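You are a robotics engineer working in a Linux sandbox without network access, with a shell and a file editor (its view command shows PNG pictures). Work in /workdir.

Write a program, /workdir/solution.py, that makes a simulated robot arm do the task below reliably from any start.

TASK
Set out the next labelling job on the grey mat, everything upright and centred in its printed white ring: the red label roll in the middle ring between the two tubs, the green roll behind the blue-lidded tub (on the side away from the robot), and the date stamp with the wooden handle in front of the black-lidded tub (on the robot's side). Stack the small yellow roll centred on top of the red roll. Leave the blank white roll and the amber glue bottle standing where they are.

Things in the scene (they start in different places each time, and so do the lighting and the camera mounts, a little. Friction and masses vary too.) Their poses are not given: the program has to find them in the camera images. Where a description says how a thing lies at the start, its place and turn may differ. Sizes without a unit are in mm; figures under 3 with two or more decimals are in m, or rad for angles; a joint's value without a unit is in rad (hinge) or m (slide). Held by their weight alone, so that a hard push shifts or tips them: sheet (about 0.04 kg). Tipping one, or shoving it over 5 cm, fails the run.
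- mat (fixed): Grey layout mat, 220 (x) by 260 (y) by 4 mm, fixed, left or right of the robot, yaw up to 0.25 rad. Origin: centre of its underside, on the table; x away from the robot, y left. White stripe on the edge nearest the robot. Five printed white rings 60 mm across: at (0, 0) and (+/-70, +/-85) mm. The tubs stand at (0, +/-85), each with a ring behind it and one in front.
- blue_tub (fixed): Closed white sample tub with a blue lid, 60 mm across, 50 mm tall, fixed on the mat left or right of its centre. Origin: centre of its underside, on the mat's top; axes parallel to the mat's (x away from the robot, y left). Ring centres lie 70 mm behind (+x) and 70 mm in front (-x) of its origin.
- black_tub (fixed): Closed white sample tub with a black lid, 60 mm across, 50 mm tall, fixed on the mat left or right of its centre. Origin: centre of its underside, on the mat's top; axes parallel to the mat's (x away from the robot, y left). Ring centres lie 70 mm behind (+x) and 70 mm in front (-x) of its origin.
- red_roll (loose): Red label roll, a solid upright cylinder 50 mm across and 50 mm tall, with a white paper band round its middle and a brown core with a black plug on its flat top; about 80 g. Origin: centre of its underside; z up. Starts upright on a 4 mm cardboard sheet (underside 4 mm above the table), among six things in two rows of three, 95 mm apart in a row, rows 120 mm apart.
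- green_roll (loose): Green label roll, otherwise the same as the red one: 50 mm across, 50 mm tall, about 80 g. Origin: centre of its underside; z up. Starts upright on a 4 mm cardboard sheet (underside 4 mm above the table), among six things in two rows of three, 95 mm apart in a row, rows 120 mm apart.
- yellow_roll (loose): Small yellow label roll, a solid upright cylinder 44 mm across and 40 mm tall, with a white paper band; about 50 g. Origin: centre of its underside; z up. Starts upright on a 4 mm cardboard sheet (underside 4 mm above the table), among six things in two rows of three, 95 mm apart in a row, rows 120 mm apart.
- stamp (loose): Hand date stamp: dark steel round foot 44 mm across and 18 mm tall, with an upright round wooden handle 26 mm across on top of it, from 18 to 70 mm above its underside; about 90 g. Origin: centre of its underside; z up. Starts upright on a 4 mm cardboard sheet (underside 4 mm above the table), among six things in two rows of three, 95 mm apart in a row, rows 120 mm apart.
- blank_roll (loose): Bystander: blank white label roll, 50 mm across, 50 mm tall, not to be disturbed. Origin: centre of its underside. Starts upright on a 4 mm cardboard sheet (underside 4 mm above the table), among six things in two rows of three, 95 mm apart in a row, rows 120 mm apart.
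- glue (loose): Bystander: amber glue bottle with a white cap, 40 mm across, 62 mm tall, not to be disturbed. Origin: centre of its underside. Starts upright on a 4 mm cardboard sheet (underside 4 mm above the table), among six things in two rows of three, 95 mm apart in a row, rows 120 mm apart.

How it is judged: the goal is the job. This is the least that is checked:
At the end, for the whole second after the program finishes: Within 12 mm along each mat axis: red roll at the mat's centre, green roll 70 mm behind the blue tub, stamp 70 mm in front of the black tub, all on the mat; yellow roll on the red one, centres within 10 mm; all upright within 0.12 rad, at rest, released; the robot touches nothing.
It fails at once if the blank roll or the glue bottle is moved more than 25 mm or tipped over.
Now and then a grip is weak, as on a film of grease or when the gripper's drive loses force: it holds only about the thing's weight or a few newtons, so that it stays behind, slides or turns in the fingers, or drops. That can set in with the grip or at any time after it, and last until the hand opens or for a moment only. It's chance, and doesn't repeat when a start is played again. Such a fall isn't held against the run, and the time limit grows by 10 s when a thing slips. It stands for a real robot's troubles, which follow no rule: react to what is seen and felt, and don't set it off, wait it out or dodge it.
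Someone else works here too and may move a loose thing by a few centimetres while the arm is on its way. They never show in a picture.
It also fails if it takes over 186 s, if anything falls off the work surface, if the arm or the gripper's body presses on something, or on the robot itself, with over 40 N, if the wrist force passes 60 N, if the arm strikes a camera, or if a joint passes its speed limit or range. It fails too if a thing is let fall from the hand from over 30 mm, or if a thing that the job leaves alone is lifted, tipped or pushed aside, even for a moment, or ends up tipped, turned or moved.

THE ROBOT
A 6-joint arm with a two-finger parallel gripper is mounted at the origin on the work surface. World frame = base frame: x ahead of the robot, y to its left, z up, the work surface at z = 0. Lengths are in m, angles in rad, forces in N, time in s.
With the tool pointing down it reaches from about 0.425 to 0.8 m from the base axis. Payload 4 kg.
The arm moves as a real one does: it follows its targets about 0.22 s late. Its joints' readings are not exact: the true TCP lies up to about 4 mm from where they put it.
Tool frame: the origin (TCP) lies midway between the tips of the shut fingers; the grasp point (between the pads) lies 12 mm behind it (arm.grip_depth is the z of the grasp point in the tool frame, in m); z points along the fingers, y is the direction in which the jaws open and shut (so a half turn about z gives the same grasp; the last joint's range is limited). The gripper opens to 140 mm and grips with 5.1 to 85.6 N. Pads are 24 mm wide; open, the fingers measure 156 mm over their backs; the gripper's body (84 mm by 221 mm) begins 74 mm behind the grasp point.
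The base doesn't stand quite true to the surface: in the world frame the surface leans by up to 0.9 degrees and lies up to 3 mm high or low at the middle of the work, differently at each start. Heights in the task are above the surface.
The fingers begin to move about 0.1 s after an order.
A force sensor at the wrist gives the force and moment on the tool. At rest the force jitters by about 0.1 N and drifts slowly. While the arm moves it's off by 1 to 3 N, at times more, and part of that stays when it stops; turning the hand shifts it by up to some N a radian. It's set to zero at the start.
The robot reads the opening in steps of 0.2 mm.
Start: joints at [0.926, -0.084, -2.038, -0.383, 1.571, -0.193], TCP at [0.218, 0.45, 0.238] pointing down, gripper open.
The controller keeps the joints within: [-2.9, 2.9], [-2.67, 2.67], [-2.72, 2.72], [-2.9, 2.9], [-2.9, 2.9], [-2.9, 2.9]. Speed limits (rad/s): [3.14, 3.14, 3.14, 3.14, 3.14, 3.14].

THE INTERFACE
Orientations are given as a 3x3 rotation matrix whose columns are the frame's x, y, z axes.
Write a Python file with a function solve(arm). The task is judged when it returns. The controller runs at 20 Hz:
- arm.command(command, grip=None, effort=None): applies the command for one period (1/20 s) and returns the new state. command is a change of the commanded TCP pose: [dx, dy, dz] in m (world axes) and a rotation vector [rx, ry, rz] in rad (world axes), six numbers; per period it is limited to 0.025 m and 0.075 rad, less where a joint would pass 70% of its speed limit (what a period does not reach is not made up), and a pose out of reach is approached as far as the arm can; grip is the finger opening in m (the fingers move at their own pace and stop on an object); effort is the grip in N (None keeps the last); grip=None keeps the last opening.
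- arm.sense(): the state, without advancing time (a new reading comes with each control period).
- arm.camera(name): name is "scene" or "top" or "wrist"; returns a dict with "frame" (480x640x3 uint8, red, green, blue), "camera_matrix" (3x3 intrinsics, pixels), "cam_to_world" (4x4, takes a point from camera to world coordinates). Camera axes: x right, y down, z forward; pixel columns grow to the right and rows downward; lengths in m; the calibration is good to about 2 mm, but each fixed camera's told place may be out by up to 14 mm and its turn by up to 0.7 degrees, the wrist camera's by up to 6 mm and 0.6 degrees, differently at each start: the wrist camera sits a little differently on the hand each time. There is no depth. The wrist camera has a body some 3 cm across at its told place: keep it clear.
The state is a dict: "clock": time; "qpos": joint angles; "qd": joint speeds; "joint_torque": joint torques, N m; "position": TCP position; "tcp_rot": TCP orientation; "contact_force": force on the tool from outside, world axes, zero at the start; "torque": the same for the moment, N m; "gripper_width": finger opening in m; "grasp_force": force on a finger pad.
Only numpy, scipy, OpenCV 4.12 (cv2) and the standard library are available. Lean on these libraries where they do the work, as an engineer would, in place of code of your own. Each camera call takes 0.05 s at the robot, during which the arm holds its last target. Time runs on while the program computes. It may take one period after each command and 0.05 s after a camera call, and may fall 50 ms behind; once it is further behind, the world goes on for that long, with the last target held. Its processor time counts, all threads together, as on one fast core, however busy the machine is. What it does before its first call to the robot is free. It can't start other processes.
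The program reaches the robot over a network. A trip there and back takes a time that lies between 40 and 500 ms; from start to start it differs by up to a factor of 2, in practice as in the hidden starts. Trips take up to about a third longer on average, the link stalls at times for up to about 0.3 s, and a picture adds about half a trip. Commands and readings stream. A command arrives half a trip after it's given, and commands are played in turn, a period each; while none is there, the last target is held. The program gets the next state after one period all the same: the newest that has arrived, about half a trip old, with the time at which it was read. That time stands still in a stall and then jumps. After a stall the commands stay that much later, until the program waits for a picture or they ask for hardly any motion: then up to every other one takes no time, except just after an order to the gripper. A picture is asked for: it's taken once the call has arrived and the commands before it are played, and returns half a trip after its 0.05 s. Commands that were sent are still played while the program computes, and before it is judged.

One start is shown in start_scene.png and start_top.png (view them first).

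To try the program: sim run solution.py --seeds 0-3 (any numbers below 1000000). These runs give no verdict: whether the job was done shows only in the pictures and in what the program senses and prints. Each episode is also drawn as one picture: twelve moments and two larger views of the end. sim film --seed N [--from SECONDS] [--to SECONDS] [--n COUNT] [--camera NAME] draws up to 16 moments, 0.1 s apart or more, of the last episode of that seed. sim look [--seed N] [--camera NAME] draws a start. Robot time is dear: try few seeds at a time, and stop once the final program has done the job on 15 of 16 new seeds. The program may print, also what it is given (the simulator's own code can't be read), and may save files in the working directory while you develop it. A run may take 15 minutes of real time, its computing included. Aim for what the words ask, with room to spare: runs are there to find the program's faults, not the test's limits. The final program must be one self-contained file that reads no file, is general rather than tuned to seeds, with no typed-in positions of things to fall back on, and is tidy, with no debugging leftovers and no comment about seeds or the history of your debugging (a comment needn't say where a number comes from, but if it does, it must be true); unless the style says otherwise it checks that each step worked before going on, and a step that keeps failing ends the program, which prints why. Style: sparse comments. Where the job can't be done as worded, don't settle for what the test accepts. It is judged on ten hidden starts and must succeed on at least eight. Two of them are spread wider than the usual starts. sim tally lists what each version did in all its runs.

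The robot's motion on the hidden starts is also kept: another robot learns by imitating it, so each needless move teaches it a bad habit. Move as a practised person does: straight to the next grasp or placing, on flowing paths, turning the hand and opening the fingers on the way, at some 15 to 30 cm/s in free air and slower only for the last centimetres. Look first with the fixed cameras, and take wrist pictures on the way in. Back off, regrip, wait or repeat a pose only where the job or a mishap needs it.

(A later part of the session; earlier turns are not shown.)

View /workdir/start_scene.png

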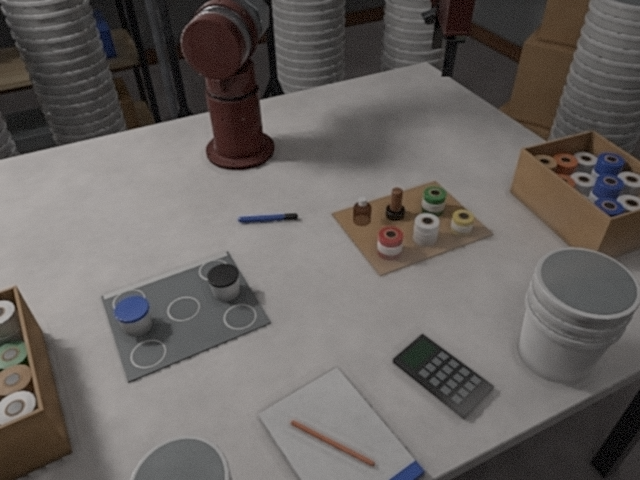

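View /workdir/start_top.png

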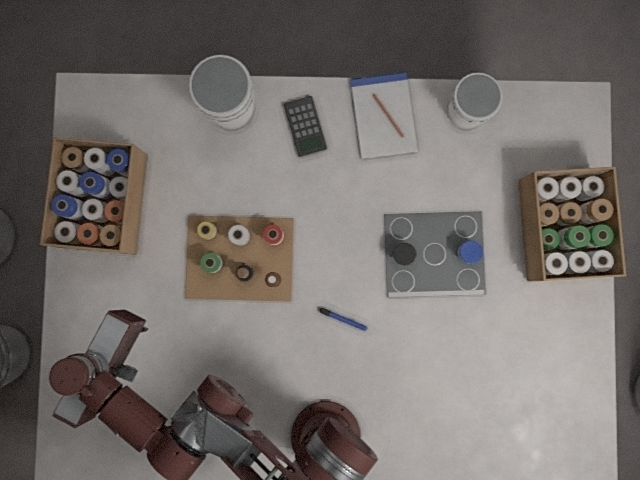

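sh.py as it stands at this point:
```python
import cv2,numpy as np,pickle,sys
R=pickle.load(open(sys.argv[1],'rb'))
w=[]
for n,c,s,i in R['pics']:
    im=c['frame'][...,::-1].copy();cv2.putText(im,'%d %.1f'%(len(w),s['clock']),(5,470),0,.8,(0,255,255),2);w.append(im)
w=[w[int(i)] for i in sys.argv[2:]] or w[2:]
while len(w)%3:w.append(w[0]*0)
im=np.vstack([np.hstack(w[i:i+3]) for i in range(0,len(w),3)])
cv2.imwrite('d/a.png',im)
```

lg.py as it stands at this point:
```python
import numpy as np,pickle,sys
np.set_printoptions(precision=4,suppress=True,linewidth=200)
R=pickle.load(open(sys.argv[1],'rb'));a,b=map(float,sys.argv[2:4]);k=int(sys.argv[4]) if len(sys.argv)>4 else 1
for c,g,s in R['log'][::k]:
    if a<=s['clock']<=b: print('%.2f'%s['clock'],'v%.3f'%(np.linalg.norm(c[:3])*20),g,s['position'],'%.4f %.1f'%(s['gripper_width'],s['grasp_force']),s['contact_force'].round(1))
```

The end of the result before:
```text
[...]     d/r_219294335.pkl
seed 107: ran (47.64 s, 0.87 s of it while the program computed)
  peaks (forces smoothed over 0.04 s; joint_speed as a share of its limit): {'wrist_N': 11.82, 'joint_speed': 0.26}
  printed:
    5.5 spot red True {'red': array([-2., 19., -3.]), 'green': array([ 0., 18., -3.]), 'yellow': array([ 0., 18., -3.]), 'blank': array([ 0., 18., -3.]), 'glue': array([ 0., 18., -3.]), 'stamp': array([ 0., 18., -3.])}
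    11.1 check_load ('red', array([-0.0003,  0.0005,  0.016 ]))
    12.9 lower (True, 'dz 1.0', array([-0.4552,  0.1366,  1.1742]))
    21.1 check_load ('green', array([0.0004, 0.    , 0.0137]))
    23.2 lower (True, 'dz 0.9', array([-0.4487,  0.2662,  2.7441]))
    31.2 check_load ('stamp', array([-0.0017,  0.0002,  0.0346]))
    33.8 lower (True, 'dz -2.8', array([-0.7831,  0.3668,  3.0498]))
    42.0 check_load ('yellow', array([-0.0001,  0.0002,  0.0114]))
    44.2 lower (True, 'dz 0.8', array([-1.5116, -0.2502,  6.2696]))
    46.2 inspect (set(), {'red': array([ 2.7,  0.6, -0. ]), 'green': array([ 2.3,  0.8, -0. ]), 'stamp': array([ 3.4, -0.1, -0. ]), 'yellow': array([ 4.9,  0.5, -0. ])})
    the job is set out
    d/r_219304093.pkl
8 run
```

```bash
cd /workdir; python3 sh.py d/r_219276188.pkl 9 10 11; cp d/a.png d/x0.png;python3 sh.py d/r_219294335.pkl 9 10 11; cp d/a.png d/x1.png;python3 sh.py d/r_219261342.pkl 5 9 10; cp d/a.png d/x2.png; python3 sh.py d/r_219304093.pkl 7 9 10;python3 -c "
import cv2,numpy as np;cv2.imwrite('d/a.png',np.vstack([cv2.imread(f'd/{k}.png') for k in ('x0','x1','x2','a')]))"; python3 lg.py d/r_219276188.pkl 42.4 45 1; python3 lg.py d/r_219298643.pkl 5.5 8.6 3
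```

View /workdir/d/a.png

```text
42.67 v0.018 None [0.4922 0.2944 0.1052] 0.0437 12.0 [-0.4  0.3 -0.7]
42.72 v0.047 None [0.4921 0.2948 0.1051] 0.0437 12.0 [-0.5  0.3 -0.4]
42.72 v0.081 None [0.4921 0.2948 0.1051] 0.0437 12.0 [-0.5  0.3 -0.4]
42.76 v0.113 None [0.4921 0.2951 0.105 ] 0.0437 12.0 [-0.4  0.2 -0.1]
42.81 v0.145 None [0.492  0.2954 0.105 ] 0.0437 12.0 [-0.5  0.3 -0.1]
42.87 v0.152 None [0.4919 0.2956 0.1049] 0.0437 12.0 [-0.4  0.1  0.1]
42.97 v0.131 None [0.4919 0.2959 0.1049] 0.0437 12.0 [-0.4  0.2 -0.1]
43.02 v0.114 None [0.4923 0.2961 0.1048] 0.0437 12.0 [-0.9  0.3  0.3]
43.08 v0.099 None [0.4933 0.2964 0.1045] 0.0437 12.0 [-1.   0.1  0.1]
43.12 v0.085 None [0.4952 0.2968 0.1039] 0.0437 12.0 [-1.4  1.2  0.1]
43.17 v0.074 None [0.4984 0.2967 0.103 ] 0.0437 12.0 [-2.   1.1  0.1]
43.23 v0.064 None [0.503  0.2964 0.1016] 0.0437 12.0 [-1.1  0.7  0. ]
43.27 v0.055 None [0.5082 0.2959 0.0996] 0.0437 12.0 [-0.4  0.3  0.5]
43.32 v0.048 None [0.5123 0.2954 0.0972] 0.0437 12.0 [ 0.2  0.6 -0.5]
43.33 v0.042 None [0.5139 0.2952 0.096 ] 0.0437 12.0 [ 0.9  0.8 -0.6]
43.33 v0.036 None [0.5139 0.2952 0.096 ] 0.0437 12.0 [ 0.9  0.8 -0.6]
43.46 v0.031 None [0.5234 0.2941 0.0866] 0.0437 12.0 [ 0.6  0.2 -0.7]
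43.49 v0.021 None [0.5252 0.2939 0.084 ] 0.0437 12.0 [ 0.9  0.4 -0.3]
43.54 v0.013 None [0.5272 0.2937 0.0803] 0.0437 8.9 [ 0.   0.1 -0.3]
43.62 v0.000 None [0.5291 0.2936 0.0753] 0.0439 3.4 [ 0.4  0.1 -0.7]
43.67 v0.000 None [0.5299 0.2936 0.0728] 0.0439 3.3 [-0.3  0.4 -0.9]
43.72 v0.000 None [0.5307 0.2937 0.0707] 0.0437 12.0 [-0.2  0.  -0.1]
43.75 v0.000 None [0.5311 0.2938 0.0694] 0.0437 12.0 [-0.8  0.1 -0. ]
43.80 v0.000 None [0.5315 0.2938 0.0675] 0.0437 12.0 [-0.8  0.5 -0. ]
43.87 v0.000 None [0.5332 0.2944 0.067 ] 0.0437 12.0 [-3.1 -0.7 11.7]
43.92 v0.000 None [0.5345 0.2948 0.0669] 0.0437 12.0 [-3.2 -0.6 13.2]
43.92 v0.000 None [0.5345 0.2948 0.0669] 0.0437 12.0 [-3.2 -0.6 13.2]
43.97 v0.130 None [0.5354 0.2951 0.0668] 0.0437 12.0 [-5.1 -1.  17.7]
44.06 v0.000 0.06 [0.5362 0.2952 0.0666] 0.0437 12.0 [-4.3 -2.2 17. ]
44.10 v0.000 0.06 [0.5365 0.2953 0.0665] 0.0437 12.0 [-5.8 -2.  20.6]
44.11 v0.000 0.06 [0.5365 0.2953 0.0665] 0.0437 12.0 [-6.  -2.2 19.8]
44.16 v0.000 0.06 [0.5366 0.2954 0.0664] 0.0437 12.0 [-5.9 -2.  21.2]
44.20 v0.000 0.06 [0.5367 0.2953 0.0664] 0.0437 12.0 [-6.4 -2.3 21.3]
44.25 v0.000 0.06 [0.5368 0.2954 0.0664] 0.0437 12.0 [-6.4 -2.7 21.6]
44.38 v0.000 0.06 [0.5359 0.2951 0.0664] 0.0437 12.0 [1.7 0.8 7.7]
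44.42 v0.000 0.06 [0.5344 0.2945 0.0657] 0.0463 0.0 [-1.1 -0.5  1.3]
44.47 v0.019 None [0.5323 0.2939 0.0641] 0.0539 0.0 [-1.2 -0.3 -1.1]
44.50 v0.050 None [0.532  0.2938 0.0641] 0.0569 0.0 [-1.1  0.1 -0.5]
44.55 v0.086 None [0.5325 0.2938 0.0652] 0.0590 0.0 [-0.5  0.4  0.4]
44.62 v0.120 None [0.5326 0.2939 0.0659] 0.0597 0.0 [-0.6  0.2  0.2]
44.67 v0.154 None [0.5323 0.2939 0.0659] 0.0599 0.0 [-0.7  0.1  0.2]
44.73 v0.189 None [0.5323 0.2938 0.0661] 0.0599 0.0 [-0.8  0.3  0.4]
44.77 v0.223 None [0.5323 0.2938 0.0663] 0.0601 0.0 [-0.5 -0.1  0.5]
44.83 v0.257 None [0.5321 0.2937 0.0664] 0.0601 0.0 [-0.5  0.2  0.1]
44.85 v0.277 None [0.532  0.2937 0.0666] 0.0601 0.0 [-0.7  0.4  0. ]
44.90 v0.277 None [0.5316 0.2935 0.0675] 0.0601 0.0 [-0.4  0.8 -0.4]
44.98 v0.277 None [0.5309 0.2932 0.0708] 0.0601 0.0 [-0.6  1.4 -0.6]
5.56 v0.033 0.07400000000000001 [0.5279 0.0105 0.0685] 0.0740 0.0 [-0.1 -0.4 -1. ]
5.71 v0.000 None [0.5291 0.01   0.0482] 0.0740 0.0 [-0.7 -0.1 -0.2]
5.84 v0.000 0.0 [0.5292 0.0099 0.0353] 0.0740 0.0 [ 0.8  0.5 -0.2]
5.95 v0.000 0.0 [0.5292 0.0099 0.0281] 0.0740 0.0 [-0.2  0.5 -0.5]
6.14 v0.000 0.0 [0.5291 0.0099 0.0203] 0.0740 0.0 [-0.2 -0.4 -0.1]
6.31 v0.000 0.0 [0.5293 0.0099 0.018 ] 0.0586 0.0 [-0.2 -0.2 -0.1]
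6.42 v0.050 None [0.5295 0.0099 0.0178] 0.0497 12.0 [-1.3  0.1  2.6]
6.61 v0.152 None [0.5293 0.01   0.0173] 0.0498 5.5 [-0.3 -0.1  0.9]
6.73 v0.214 None [0.5293 0.01   0.0171] 0.0498 5.4 [-0.2  0.1  0.8]
6.87 v0.131 None [0.5291 0.01   0.0172] 0.0498 5.4 [ 0.   0.3 -0.2]
6.99 v0.146 None [0.5284 0.01   0.0214] 0.0498 5.4 [-0.8 -0.8 -1.1]
7.16 v0.196 None [0.5283 0.01   0.035 ] 0.0498 5.4 [-0.4  0.1 -2.6]
7.35 v0.164 None [0.5295 0.0111 0.0666] 0.0121 0.0 [ 0.  -1.2 -0.3]
7.48 v0.065 None [0.5308 0.0172 0.0853] 0.0007 0.0 [ 0.5 -0.4  1.4]
7.66 v0.051 0.07400000000000001 [0.5334 0.0368 0.0973] 0.0006 0.0 [-0.1 -1.4  0.4]
7.81 v0.156 0.07400000000000001 [0.5368 0.0625 0.1002] 0.0006 0.0 [0.5 1.3 0.1]
7.92 v0.252 0.07400000000000001 [0.539  0.0805 0.1007] 0.0006 0.0 [1.4 0.3 0.3]
8.11 v0.156 0.07400000000000001 [0.5415 0.0993 0.1007] 0.0067 0.0 [-0.7  0.5  0.1]
8.22 v0.051 0.07400000000000001 [0.5414 0.099  0.101 ] 0.0301 0.0 [ 0.   0.8 -0. ]
```

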